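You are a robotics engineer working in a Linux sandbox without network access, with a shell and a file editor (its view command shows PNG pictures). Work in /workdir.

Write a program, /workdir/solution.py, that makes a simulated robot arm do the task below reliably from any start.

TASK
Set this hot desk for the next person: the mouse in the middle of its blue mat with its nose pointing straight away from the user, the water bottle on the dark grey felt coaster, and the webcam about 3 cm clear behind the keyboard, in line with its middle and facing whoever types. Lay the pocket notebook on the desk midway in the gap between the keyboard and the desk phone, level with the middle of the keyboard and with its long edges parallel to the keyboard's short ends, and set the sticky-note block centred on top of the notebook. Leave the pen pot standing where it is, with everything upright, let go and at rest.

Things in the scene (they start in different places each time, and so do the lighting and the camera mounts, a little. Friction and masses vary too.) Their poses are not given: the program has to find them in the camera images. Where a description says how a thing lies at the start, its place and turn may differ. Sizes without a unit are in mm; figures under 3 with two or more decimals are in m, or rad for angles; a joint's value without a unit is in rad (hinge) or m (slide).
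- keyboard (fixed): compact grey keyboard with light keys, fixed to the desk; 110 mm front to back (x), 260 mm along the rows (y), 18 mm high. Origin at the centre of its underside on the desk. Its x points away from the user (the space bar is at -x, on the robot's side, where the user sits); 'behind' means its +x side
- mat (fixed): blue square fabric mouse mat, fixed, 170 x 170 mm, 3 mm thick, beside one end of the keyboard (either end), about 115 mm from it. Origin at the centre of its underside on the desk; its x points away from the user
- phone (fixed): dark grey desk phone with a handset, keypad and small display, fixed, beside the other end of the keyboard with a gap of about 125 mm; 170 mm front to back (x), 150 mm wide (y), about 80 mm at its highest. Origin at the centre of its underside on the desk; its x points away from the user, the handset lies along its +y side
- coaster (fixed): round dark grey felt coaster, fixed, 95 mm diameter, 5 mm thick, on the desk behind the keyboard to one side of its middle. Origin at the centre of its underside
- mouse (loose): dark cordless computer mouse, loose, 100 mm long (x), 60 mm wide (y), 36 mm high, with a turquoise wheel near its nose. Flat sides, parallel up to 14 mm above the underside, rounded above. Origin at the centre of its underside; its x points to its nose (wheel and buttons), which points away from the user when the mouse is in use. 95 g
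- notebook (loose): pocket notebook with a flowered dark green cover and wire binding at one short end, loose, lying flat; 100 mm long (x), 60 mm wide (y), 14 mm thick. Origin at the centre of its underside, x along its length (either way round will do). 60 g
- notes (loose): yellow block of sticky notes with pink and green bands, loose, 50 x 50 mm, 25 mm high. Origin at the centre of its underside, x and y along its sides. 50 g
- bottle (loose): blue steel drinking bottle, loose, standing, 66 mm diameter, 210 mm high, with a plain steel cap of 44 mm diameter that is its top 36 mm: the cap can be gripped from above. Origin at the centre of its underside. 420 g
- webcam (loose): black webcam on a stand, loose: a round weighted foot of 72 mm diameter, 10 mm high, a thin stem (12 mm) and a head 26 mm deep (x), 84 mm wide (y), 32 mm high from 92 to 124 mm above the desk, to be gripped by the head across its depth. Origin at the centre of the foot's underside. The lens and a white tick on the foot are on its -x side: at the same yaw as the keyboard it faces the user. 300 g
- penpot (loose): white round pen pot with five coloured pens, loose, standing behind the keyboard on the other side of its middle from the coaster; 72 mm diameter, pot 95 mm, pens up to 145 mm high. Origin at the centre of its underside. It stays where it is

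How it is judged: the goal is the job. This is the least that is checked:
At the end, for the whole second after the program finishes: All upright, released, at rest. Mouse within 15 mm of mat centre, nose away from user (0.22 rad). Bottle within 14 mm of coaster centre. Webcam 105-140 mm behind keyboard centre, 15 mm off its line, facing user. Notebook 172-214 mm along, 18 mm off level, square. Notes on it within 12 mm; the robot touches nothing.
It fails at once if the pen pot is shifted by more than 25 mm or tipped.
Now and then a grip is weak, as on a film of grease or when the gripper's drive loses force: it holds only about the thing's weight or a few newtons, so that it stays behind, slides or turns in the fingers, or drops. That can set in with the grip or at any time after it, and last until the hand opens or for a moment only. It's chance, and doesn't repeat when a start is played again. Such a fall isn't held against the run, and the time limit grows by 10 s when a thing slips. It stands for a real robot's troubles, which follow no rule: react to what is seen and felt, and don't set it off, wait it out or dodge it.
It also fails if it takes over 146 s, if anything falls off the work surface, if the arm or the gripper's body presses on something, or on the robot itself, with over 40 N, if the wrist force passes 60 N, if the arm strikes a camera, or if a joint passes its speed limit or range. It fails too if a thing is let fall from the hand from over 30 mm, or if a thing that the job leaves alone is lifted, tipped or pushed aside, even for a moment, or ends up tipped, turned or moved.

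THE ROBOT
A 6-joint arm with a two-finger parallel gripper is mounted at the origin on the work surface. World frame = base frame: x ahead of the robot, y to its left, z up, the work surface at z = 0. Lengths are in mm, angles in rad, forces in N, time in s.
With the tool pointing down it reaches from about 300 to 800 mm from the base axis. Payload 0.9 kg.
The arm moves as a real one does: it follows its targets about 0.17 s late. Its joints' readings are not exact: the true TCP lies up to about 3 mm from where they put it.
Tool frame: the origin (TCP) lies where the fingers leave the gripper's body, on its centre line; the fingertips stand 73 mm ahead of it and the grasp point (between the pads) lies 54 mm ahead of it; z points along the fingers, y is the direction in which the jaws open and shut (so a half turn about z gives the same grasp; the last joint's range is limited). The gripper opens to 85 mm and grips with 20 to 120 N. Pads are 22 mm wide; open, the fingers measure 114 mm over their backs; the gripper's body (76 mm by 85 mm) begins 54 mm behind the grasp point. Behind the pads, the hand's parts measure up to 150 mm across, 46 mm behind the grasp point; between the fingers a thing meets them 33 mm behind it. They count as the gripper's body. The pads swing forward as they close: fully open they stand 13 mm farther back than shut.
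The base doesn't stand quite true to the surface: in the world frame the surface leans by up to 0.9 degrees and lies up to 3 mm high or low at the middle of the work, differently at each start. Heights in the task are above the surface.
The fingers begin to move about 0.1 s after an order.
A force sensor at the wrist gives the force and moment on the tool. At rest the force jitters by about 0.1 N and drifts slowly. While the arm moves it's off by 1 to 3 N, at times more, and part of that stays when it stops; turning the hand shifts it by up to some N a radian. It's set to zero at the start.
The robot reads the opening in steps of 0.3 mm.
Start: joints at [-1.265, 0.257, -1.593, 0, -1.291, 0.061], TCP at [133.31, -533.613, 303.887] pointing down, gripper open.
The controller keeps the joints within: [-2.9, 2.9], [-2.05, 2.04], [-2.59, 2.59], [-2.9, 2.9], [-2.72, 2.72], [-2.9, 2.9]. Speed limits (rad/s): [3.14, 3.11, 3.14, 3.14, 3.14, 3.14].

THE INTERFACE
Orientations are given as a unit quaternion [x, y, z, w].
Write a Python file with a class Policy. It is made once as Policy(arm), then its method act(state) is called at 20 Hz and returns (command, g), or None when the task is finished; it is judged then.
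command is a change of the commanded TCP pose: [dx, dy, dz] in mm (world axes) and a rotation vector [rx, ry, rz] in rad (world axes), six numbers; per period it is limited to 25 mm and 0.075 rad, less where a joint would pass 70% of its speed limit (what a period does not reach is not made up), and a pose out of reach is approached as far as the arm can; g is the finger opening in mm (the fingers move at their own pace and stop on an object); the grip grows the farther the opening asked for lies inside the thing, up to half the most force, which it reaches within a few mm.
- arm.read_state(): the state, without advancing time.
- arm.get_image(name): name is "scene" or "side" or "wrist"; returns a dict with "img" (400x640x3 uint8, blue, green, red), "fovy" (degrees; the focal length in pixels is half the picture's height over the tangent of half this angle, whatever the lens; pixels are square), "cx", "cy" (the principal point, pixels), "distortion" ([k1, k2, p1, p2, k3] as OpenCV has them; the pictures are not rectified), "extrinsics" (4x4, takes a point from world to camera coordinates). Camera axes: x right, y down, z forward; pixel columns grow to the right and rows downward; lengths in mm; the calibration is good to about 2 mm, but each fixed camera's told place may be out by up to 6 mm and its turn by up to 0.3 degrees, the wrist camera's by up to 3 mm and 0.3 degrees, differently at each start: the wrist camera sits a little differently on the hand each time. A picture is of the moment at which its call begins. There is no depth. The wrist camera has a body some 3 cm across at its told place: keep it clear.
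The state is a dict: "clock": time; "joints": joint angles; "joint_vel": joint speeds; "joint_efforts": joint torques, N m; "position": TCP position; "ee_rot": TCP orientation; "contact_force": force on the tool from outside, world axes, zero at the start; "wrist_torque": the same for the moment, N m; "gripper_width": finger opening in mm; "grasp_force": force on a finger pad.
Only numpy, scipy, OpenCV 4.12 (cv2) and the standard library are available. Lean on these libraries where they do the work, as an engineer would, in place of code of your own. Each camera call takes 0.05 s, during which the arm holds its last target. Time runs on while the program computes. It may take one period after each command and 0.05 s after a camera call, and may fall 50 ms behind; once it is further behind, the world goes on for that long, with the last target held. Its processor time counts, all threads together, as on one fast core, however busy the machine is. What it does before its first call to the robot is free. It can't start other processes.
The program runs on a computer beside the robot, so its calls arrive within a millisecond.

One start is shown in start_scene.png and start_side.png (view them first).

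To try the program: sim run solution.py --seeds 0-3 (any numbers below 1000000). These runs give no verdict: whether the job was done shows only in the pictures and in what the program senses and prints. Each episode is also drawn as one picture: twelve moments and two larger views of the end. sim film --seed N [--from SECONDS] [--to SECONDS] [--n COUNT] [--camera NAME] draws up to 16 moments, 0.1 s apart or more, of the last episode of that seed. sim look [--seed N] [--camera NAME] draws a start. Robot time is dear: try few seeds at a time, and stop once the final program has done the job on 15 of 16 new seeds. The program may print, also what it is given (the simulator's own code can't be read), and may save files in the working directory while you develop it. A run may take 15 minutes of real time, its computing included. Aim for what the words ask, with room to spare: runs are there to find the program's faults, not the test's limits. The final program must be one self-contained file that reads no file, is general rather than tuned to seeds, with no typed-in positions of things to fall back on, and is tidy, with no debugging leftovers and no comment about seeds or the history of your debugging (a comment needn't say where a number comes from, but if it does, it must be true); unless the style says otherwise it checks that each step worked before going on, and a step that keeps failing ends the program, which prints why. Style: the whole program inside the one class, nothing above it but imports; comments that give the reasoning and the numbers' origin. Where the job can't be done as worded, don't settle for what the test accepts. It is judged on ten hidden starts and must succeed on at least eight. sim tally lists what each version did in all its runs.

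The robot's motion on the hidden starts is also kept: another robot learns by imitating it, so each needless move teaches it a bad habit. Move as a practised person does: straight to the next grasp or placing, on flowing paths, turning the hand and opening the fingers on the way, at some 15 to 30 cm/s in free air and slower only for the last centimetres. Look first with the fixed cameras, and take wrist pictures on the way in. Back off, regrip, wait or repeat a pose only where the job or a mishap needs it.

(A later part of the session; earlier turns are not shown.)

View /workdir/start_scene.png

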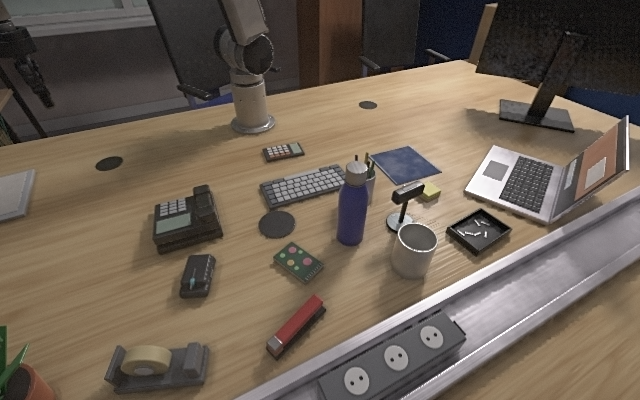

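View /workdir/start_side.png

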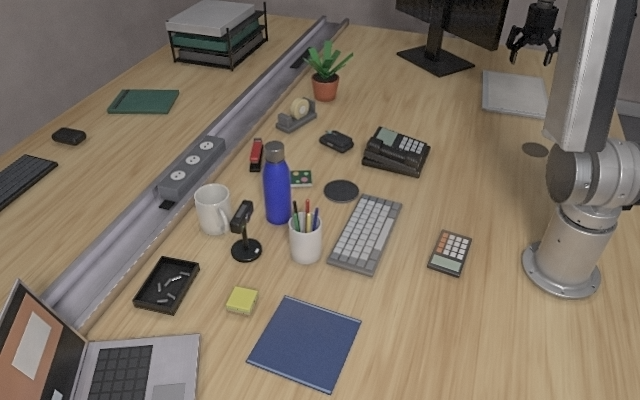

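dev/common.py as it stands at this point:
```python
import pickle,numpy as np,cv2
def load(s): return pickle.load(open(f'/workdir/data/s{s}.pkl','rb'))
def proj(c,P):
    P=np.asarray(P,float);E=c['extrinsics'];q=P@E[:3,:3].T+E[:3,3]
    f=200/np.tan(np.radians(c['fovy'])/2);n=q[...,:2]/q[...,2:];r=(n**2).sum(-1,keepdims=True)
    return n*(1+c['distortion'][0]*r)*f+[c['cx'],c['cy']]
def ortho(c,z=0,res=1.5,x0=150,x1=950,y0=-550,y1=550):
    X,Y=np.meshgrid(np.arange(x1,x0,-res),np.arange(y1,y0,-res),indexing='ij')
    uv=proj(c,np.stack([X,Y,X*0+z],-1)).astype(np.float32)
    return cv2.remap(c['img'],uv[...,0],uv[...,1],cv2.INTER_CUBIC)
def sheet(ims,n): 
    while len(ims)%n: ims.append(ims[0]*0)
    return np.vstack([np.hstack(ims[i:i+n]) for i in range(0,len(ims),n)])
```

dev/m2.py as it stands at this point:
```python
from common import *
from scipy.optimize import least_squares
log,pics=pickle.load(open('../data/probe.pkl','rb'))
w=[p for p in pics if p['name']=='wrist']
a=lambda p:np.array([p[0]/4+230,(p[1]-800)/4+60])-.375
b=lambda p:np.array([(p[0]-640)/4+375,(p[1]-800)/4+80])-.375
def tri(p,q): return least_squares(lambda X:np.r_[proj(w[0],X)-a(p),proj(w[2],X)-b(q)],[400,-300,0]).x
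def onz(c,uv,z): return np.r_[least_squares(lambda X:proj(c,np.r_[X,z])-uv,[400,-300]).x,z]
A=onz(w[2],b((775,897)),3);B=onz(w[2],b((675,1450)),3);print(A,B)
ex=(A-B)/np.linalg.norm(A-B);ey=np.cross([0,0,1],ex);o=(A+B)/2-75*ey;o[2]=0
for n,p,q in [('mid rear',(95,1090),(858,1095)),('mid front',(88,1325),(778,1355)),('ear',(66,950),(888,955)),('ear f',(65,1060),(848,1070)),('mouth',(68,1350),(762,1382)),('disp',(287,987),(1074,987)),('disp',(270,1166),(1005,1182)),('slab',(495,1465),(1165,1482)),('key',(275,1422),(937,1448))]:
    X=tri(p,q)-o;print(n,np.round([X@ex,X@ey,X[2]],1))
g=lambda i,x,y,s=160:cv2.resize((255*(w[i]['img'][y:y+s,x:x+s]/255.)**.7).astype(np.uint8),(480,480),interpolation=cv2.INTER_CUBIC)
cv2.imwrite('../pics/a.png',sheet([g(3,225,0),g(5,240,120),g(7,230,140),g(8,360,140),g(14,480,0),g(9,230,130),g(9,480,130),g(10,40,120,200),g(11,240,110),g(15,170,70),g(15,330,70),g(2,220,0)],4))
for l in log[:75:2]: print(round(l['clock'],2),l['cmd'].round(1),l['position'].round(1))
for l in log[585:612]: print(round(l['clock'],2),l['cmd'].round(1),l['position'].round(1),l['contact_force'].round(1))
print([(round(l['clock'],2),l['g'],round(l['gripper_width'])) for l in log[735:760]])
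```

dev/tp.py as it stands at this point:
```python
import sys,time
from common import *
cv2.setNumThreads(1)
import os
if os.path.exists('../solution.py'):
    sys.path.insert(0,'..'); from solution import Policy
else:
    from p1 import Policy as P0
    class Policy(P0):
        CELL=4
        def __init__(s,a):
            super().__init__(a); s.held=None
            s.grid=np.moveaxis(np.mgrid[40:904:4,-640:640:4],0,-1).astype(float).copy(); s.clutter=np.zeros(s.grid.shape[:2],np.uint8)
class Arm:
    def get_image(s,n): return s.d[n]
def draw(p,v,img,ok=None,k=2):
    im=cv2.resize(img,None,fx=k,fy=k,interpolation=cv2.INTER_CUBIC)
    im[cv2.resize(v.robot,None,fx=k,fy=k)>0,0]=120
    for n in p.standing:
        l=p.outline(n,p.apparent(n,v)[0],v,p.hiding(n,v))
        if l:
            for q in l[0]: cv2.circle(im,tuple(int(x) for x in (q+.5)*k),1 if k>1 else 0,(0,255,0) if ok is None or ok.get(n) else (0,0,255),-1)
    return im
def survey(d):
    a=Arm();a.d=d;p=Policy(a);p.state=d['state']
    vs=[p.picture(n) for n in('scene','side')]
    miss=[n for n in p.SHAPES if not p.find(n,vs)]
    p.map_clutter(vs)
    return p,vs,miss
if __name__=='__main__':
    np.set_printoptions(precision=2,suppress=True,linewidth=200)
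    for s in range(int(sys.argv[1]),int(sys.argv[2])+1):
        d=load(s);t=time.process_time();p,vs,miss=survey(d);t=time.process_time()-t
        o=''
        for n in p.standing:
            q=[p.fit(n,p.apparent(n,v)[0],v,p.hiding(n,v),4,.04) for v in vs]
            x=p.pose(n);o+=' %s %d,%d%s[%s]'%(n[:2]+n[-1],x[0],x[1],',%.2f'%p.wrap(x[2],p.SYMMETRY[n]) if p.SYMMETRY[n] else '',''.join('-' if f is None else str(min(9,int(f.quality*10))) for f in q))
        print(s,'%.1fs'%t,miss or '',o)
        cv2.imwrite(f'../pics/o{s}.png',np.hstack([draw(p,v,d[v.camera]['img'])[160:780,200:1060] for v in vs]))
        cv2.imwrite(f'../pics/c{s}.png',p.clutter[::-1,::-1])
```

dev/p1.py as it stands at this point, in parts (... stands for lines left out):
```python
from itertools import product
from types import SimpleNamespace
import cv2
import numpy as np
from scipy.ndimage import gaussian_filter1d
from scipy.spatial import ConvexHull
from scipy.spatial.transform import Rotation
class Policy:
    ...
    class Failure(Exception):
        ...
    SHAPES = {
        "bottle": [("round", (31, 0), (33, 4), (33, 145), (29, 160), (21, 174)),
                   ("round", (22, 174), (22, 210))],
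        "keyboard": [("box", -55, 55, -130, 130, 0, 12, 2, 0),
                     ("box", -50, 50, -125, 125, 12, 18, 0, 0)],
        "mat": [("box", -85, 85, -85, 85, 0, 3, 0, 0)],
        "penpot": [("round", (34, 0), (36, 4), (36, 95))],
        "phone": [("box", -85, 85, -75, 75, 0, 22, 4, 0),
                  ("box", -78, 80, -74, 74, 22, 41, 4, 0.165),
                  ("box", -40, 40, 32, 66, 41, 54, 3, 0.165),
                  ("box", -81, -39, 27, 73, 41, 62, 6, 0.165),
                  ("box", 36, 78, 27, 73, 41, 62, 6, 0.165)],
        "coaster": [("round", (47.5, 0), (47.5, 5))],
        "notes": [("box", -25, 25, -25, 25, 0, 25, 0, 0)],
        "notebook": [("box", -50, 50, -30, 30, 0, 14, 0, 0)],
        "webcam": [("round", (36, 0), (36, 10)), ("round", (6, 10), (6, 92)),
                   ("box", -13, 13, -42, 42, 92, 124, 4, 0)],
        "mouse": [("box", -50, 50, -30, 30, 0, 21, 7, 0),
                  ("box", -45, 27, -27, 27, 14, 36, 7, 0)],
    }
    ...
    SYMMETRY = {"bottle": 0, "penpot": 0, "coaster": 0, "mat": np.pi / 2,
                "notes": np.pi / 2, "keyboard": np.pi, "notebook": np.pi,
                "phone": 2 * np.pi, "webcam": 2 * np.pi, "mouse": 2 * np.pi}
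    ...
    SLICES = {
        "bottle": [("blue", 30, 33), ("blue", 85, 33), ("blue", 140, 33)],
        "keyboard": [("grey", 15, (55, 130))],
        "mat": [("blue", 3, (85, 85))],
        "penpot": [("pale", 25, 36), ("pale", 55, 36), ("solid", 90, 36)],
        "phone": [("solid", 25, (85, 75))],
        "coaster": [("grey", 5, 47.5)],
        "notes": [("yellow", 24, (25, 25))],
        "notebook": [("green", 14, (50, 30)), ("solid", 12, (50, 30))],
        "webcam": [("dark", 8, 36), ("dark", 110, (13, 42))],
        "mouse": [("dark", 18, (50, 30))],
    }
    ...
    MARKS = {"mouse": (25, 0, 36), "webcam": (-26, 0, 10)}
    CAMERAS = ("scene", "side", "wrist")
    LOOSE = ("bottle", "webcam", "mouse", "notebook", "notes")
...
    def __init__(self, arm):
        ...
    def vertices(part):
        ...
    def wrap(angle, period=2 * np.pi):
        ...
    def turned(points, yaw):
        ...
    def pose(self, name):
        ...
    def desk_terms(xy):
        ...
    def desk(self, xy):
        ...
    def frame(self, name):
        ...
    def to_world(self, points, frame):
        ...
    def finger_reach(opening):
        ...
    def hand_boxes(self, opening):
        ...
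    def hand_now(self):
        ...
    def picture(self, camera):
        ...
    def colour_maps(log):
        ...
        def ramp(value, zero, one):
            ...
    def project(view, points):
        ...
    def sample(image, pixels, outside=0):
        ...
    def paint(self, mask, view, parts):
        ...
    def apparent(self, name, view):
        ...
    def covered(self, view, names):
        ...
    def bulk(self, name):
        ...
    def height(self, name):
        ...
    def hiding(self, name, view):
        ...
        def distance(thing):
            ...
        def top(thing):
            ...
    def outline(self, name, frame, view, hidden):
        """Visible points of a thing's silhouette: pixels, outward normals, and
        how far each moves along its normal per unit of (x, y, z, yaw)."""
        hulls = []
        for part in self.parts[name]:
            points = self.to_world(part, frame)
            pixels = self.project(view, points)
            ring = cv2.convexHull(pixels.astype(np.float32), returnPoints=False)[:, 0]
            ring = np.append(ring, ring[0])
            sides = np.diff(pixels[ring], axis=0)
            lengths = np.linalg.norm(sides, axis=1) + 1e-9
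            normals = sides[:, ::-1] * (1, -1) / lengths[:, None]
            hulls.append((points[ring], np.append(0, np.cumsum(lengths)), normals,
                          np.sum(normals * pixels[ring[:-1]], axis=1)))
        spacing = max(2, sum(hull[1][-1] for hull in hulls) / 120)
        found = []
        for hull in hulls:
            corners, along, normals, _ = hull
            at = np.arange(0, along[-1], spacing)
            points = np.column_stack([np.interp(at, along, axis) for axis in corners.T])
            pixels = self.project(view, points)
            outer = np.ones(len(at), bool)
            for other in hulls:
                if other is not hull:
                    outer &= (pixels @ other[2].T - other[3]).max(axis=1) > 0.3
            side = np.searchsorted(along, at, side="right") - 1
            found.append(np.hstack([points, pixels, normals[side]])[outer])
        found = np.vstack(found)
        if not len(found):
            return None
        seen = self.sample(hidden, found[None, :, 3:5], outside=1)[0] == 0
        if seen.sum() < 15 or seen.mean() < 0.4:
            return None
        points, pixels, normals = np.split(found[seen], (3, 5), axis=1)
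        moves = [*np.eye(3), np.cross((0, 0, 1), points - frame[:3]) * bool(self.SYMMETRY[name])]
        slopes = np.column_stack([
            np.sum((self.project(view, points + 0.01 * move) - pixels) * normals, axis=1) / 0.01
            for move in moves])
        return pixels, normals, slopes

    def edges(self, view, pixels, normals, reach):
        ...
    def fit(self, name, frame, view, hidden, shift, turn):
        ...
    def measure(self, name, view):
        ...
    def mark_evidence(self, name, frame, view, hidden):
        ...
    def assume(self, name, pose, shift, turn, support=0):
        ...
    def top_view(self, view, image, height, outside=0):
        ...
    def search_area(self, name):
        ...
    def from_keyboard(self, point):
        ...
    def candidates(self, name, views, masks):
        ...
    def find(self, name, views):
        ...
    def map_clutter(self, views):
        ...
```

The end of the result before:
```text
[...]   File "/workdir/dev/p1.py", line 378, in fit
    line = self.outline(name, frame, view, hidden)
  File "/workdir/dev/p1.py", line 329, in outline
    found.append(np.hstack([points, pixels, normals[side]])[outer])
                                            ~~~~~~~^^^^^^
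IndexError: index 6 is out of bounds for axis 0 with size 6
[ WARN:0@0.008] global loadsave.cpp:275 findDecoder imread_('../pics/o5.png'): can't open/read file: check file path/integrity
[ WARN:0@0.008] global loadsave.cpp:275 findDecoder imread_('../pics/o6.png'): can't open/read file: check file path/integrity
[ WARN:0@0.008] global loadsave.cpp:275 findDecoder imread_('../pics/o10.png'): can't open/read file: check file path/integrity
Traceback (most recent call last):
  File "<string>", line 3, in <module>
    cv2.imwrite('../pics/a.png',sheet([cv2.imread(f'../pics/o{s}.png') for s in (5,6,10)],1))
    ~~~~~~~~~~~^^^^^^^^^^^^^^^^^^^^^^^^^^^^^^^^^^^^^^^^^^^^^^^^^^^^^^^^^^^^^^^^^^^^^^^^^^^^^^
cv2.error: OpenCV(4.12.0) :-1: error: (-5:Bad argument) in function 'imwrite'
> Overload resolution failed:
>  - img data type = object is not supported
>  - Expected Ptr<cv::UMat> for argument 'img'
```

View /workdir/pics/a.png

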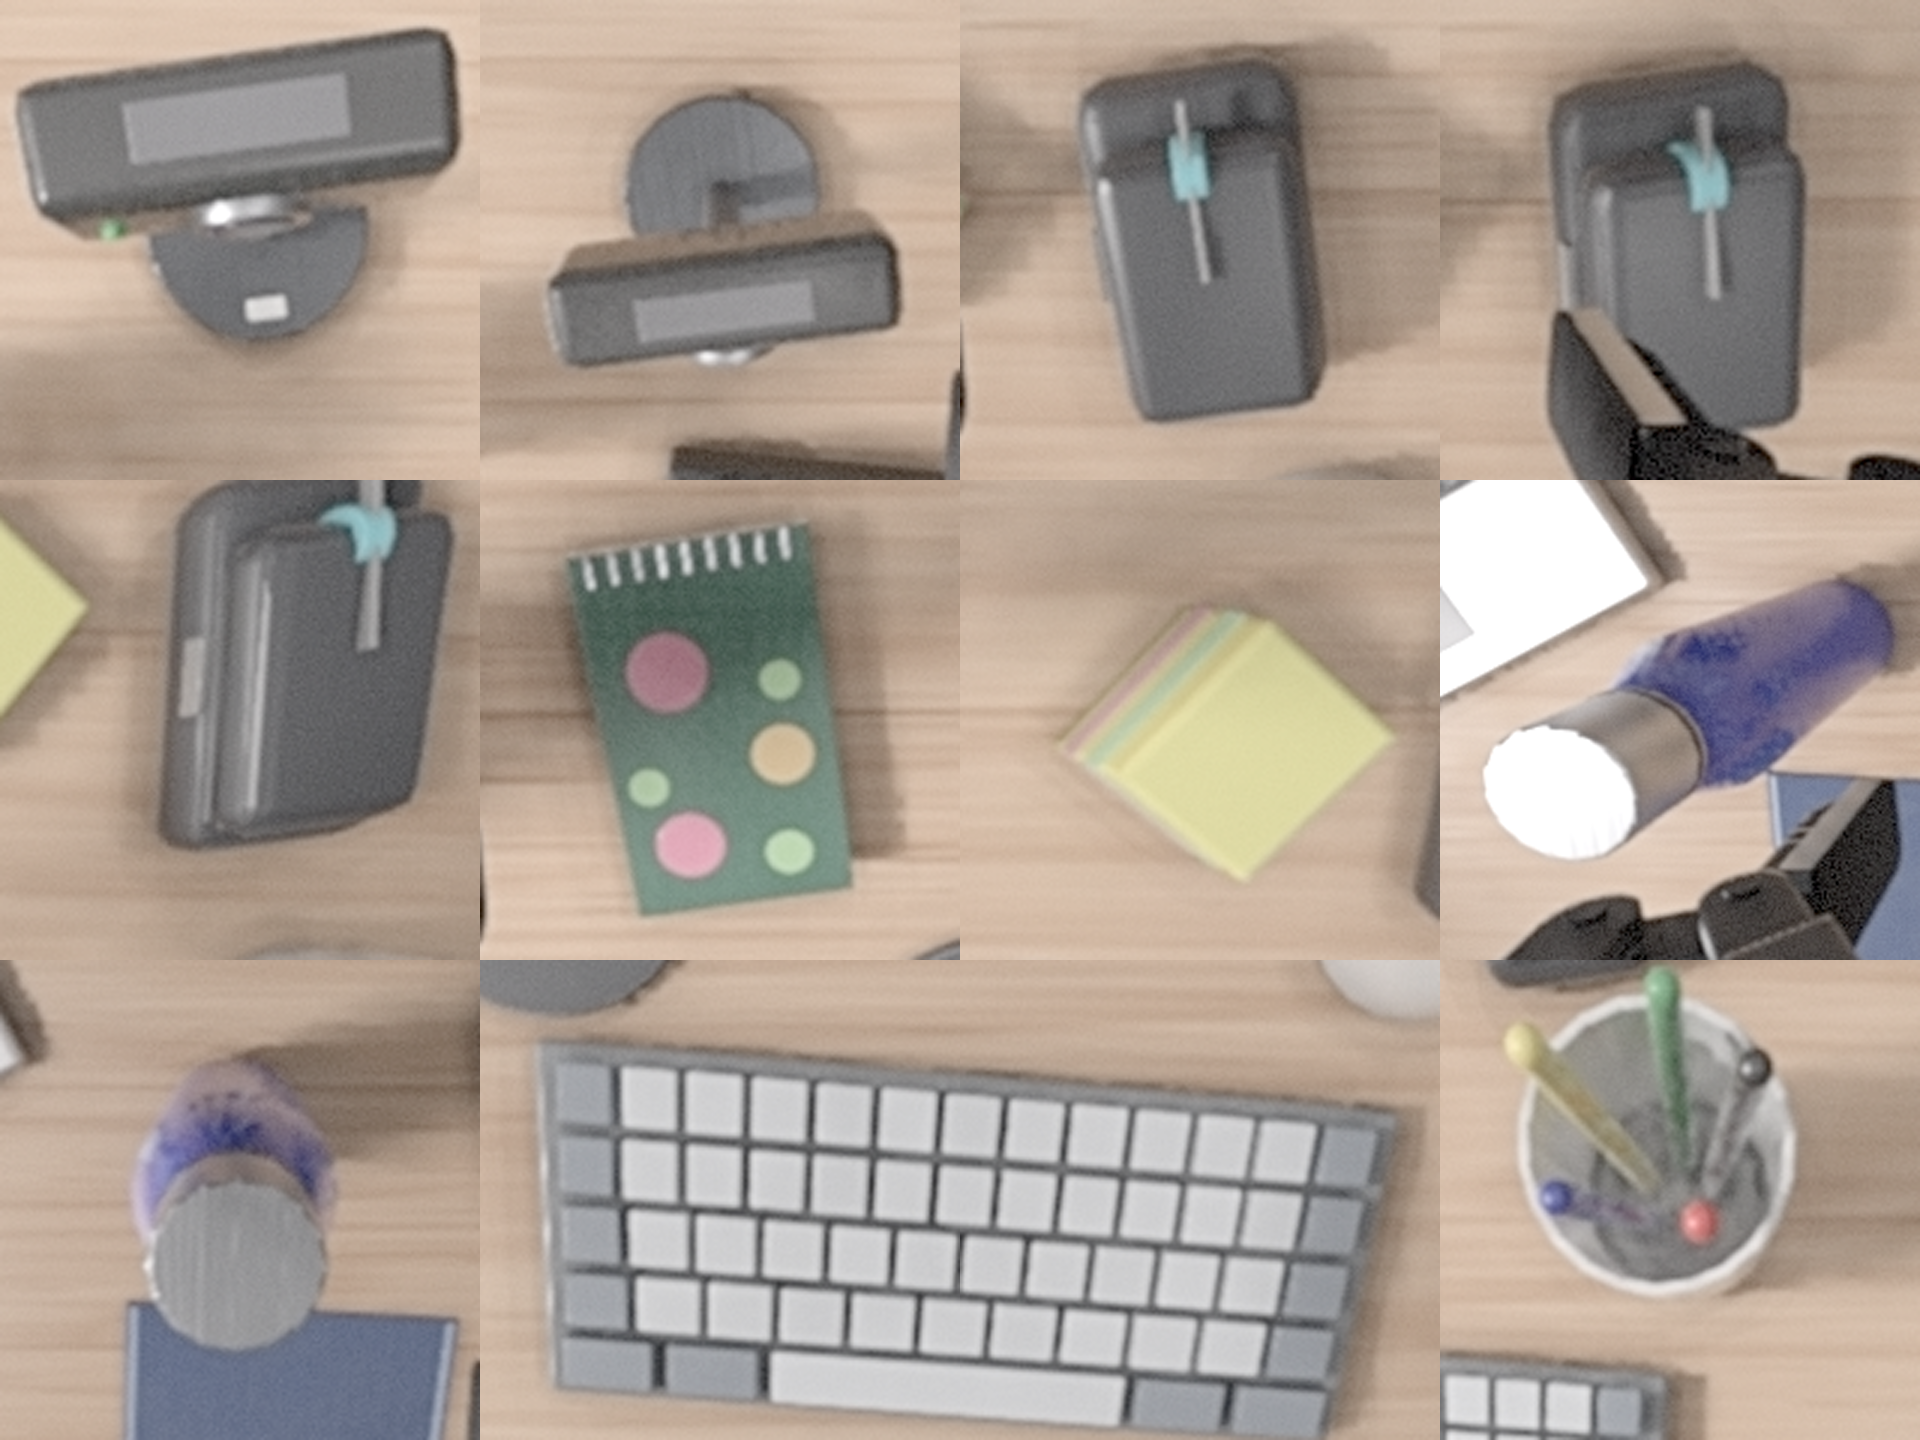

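```bash
cd /workdir/dev; sed -i 's/np.searchsorted(along, at, side/np.searchsorted(along[:-1], at, side/' p1.py; export OMP_NUM_THREADS=1;  python3 tp.py 0 23 && python3 -c "
from common import *
cv2.imwrite('../pics/a.png',sheet([cv2.imread(f'../pics/o{s}.png') for s in (5,6,10)],1))"
```

```text
0 0.8s   boe 635,321[98] ked 418,-40,-0.08[99] mat 457,294,-0.06[99] pet 527,-179[68] phe 411,-367,-0.11[89] cor 538,80[99] nos 650,-39,-0.63[89] nok 654,166,0.16[89] wem 607,-323,-3.01[89] moe 643,-141,0.13[99]
1 0.7s   boe 651,129[78] ked 435,31,0.06[99] mat 424,353,0.07[99] pet 549,162[57] phe 465,-299,0.08[99] cor 560,-91[99] nos 613,-283,0.21[99] nok 714,13,-0.28[9-] wem 686,-117,0.27[89] moe 658,262,0.55[99]
2 0.7s   boe 623,-327[89] ked 412,49,-0.06[99] mat 440,379,-0.10[99] pet 524,-85[68] phe 404,-278,-0.09[89] cor 540,163[99] nos 700,-20,0.26[99] nok 700,169,-0.33[79] wem 637,279,0.69[87] moe 675,-180,-0.23[99]
3 0.7s   boe 643,-38[76] ked 427,20,0.01[99] mat 439,344,-0.02[99] pet 544,153[58] phe 434,-312,0.02[99] cor 550,-99[99] nos 628,-267,0.30[97] nok 655,-144,-0.36[98] wem 673,242,0.60[98] moe 708,98,0.48[99]
4 0.7s   boe 630,-151[89] ked 418,17,-0.07[99] mat 459,346,-0.09[99] pet 536,-122[-9] phe 410,-318,-0.05[89] cor 549,145[99] nos 590,-267,0.60[9-] nok 694,171,-0.11[88] wem 639,292,0.33[88] moe 669,58,-0.01[99]
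5 0.7s   boe 655,-248[88] ked 421,37,-0.03[89] mat 411,-294,-0.07[99] pet 550,168[77] phe 433,374,-0.06[79] cor 534,-87[99] nos 661,-74,-0.04[98] nok 608,305,0.29[99] wem 700,45,-0.04[99] moe 674,202,0.22[99]
6 0.8s   boe 662,138[89] ked 430,-31,-0.02[99] mat 444,-365,-0.03[99] pet 540,-153[57] phe 451,290,0.01[89] cor 560,95[99] nos 609,246,-0.19[59] nok 671,-95,0.31[--] wem 641,-306,2.80[79] moe 674,-95,0.31[99]
7 0.8s   boe 646,-145[78] ked 430,-2,-0.04[99] mat 461,325,-0.02[99] pet 547,-126[-7] phe 424,-328,-0.05[99] cor 552,117[99] nos 667,206,-0.57[9-] nok 594,-253,0.10[9-] wem 614,307,-0.40[79] moe 669,-40,-0.57[99]
8 0.8s   boe 645,-25[79] ked 415,-21,0.05[-9] mat 450,-348,0.03[99] pet 538,-132[48] phe 403,310,0.03[79] cor 523,116[99] nos 637,325,-0.33[89] nok 660,-283,0.09[99] wem 679,-141,0.83[9-] moe 654,146,-0.59[99]
9 0.7s   boe 681,-20[88] ked 422,-8,0.04[98] mat 452,-329,0.09[99] pet 550,-131[68] phe 407,319,0.01[99] cor 538,133[99] nos 665,-190,-0.29[99] nok 623,308,0.35[99] wem 605,-266,0.17[7-] moe 652,195,0.46[99]
10 0.8s   boe 707,1[99] ked 425,18,-0.06[99] mat 454,357,-0.02[99] pet 541,-120[68] phe 419,-318,-0.05[79] cor 555,146[98] nos 693,120,0.37[88] nok 663,-151,-0.13[88] wem 618,302,0.59[88] moe 606,-244,0.02[9-]
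11 0.7s   boe 637,-34[79] ked 401,41,-0.08[99] mat 381,-282,-0.10[99] pet 511,-84[68] phe 445,366,-0.07[99] cor 523,147[99] nos 659,-170,-0.47[9-] nok 626,312,0.30[99] wem 586,-313,-0.86[89] moe 696,116,-0.18[99]
12 0.7s   boe 628,-247[79] ked 454,75,-0.05[98] mat 489,409,-0.08[99] pet 573,-61[78] phe 447,-259,-0.04[99] cor 573,191[99] nos 669,58,0.32[99] nok 634,318,-0.07[89] wem 696,154,-0.09[89] moe 716,-75,-0.53[99]
13 0.7s   boe 681,150[79] ked 441,7,-0.04[99] mat 474,343,-0.08[99] pet 549,-113[67] phe 432,-316,-0.01[99] cor 563,135[99] nos 661,-34,0.32[79] nok 623,-314,0.38[9-] wem 622,277,0.29[88] moe 683,-129,0.29[99]
14 0.7s   boe 604,309[99] ked 423,58,0.06[98] mat 457,-271,0.08[99] pet 535,187[67] phe 413,386,0.03[-9] cor 549,-50[99] nos 702,129,0.56[8-] nok 668,-259,-0.27[99] wem 676,17,2.59[98] moe 669,-79,0.21[99]
15 0.7s   boe 673,-87[78] ked 417,70,-0.08[99] mat 404,-265,-0.08[99] pet 520,-62[58] phe 451,406,-0.04[89] cor 549,173[99] nos 717,42,-0.55[99] nok 640,320,-0.19[99] wem 638,-263,-0.04[99] moe 692,173,0.31[99]
16 0.7s   boe 721,-40[88] ked 421,-60,-0.02[99] mat 430,272,0.01[99] pet 531,-193[77] phe 426,-400,-0.01[99] cor 543,71[-9] nos 664,275,0.34[99] nok 634,-322,0.15[9-] wem 642,-195,-0.21[99] moe 667,161,-0.43[99]
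17 0.8s   boe 695,90[98] ked 440,-75,-0.02[99] mat 439,-405,-0.01[99] pet 557,-212[67] phe 461,247,-0.01[99] cor 568,56[99] nos 712,-103,0.20[99] nok 631,-313,-0.12[99] wem 682,-13,0.30[88] moe 643,292,0.50[99]
18 0.8s   boe 647,312[88] ked 469,63,-0.06[98] mat 467,-262,-0.06[99] pet 581,-64[67] phe 501,388,-0.05[89] cor 603,192[99] nos 634,-314,-0.35[99] nok 705,-41,0.09[88] wem 712,97,-0.71[88] moe 671,-158,0.51[99]
19 0.7s   boe 658,-8[87] ked 453,24,-0.07[99] mat 438,-301,-0.07[99] pet 582,144[87] phe 483,358,-0.08[99] cor 562,-105[99] nos 658,252,-0.40[99] nok 706,98,-0.11[79] wem 658,-289,-0.72[88] moe 656,-190,0.34[98]
20 0.7s   boe 641,-293[88] ked 410,-55,0.00[98] mat 421,-393,0.03[99] pet 521,-184[77] phe 423,274,-0.01[89] cor 520,58[99] nos 667,-170,-0.22[99] nok 681,0,0.31[88] wem 686,176,0.12[79] moe 625,301,0.24[99]
21 0.7s   boe 601,-330[78] ked 431,-37,-0.07[99] mat 423,-361,-0.09[99] pet 553,91[79] phe 473,295,-0.05[99] cor 536,-159[99] nos 690,-142,0.36[79] nok 645,275,-0.04[89] wem 675,145,-0.83[89] moe 705,-43,-0.29[99]
22 0.7s   boe 683,8[99] ked 414,-44,0.02[89] mat 431,-367,0.05[99] pet 525,75[58] phe 408,284,-0.01[89] cor 528,-171[99] nos 604,-321,-0.47[99] nok 598,282,0.25[89] wem 649,-158,0.29[89] moe 670,140,0.20[99]
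23 0.7s   boe 671,31[89] ked 415,20,-0.06[99] mat 451,347,-0.08[99] pet 529,-109[58] phe 410,-306,-0.06[89] cor 539,132[-9] nos 653,-72,0.19[89] nok 686,149,0.11[89] wem 592,-252,0.33[89] moe 625,257,0.53[99]
```

```bash
cd /workdir/dev; cat > v1.py <<'E'
from tp import *
cv2.imwrite('../pics/a.png',sheet([cv2.imread(f'../pics/o{s}.png') for s in (0,6,14)],1))
ims=[]
for s,i in((6,0),(6,1),(10,1),(4,0)):
    p,vs,_=survey(load(s))
    ims+=[(vs[i].colour[k][90:350,110:490]*255).astype(np.uint8) for k in('solid','dark','pale','green','yellow')]
log,pics=pickle.load(open('../data/probe.pkl','rb'));w=[c for c in pics if c['name']=='wrist']
for i in (6,11):
    p.arm.d={'wrist':w[i]};p.state=w[i]['state'];v=p.picture('wrist')
    ims+=[cv2.resize((v.colour[k]*195+v.robot*60).astype(np.uint8),(380,260)) for k in('solid','dark','pale','green','yellow')]
ims+=[cv2.resize(cv2.imread(f'../pics/c{s}.png',0),(380,260)) for s in range(5)]
cv2.imwrite('../pics/b.png',sheet(ims,5))
E
python3 v1.py
```

View /workdir/pics/a.png

View /workdir/pics/b.png

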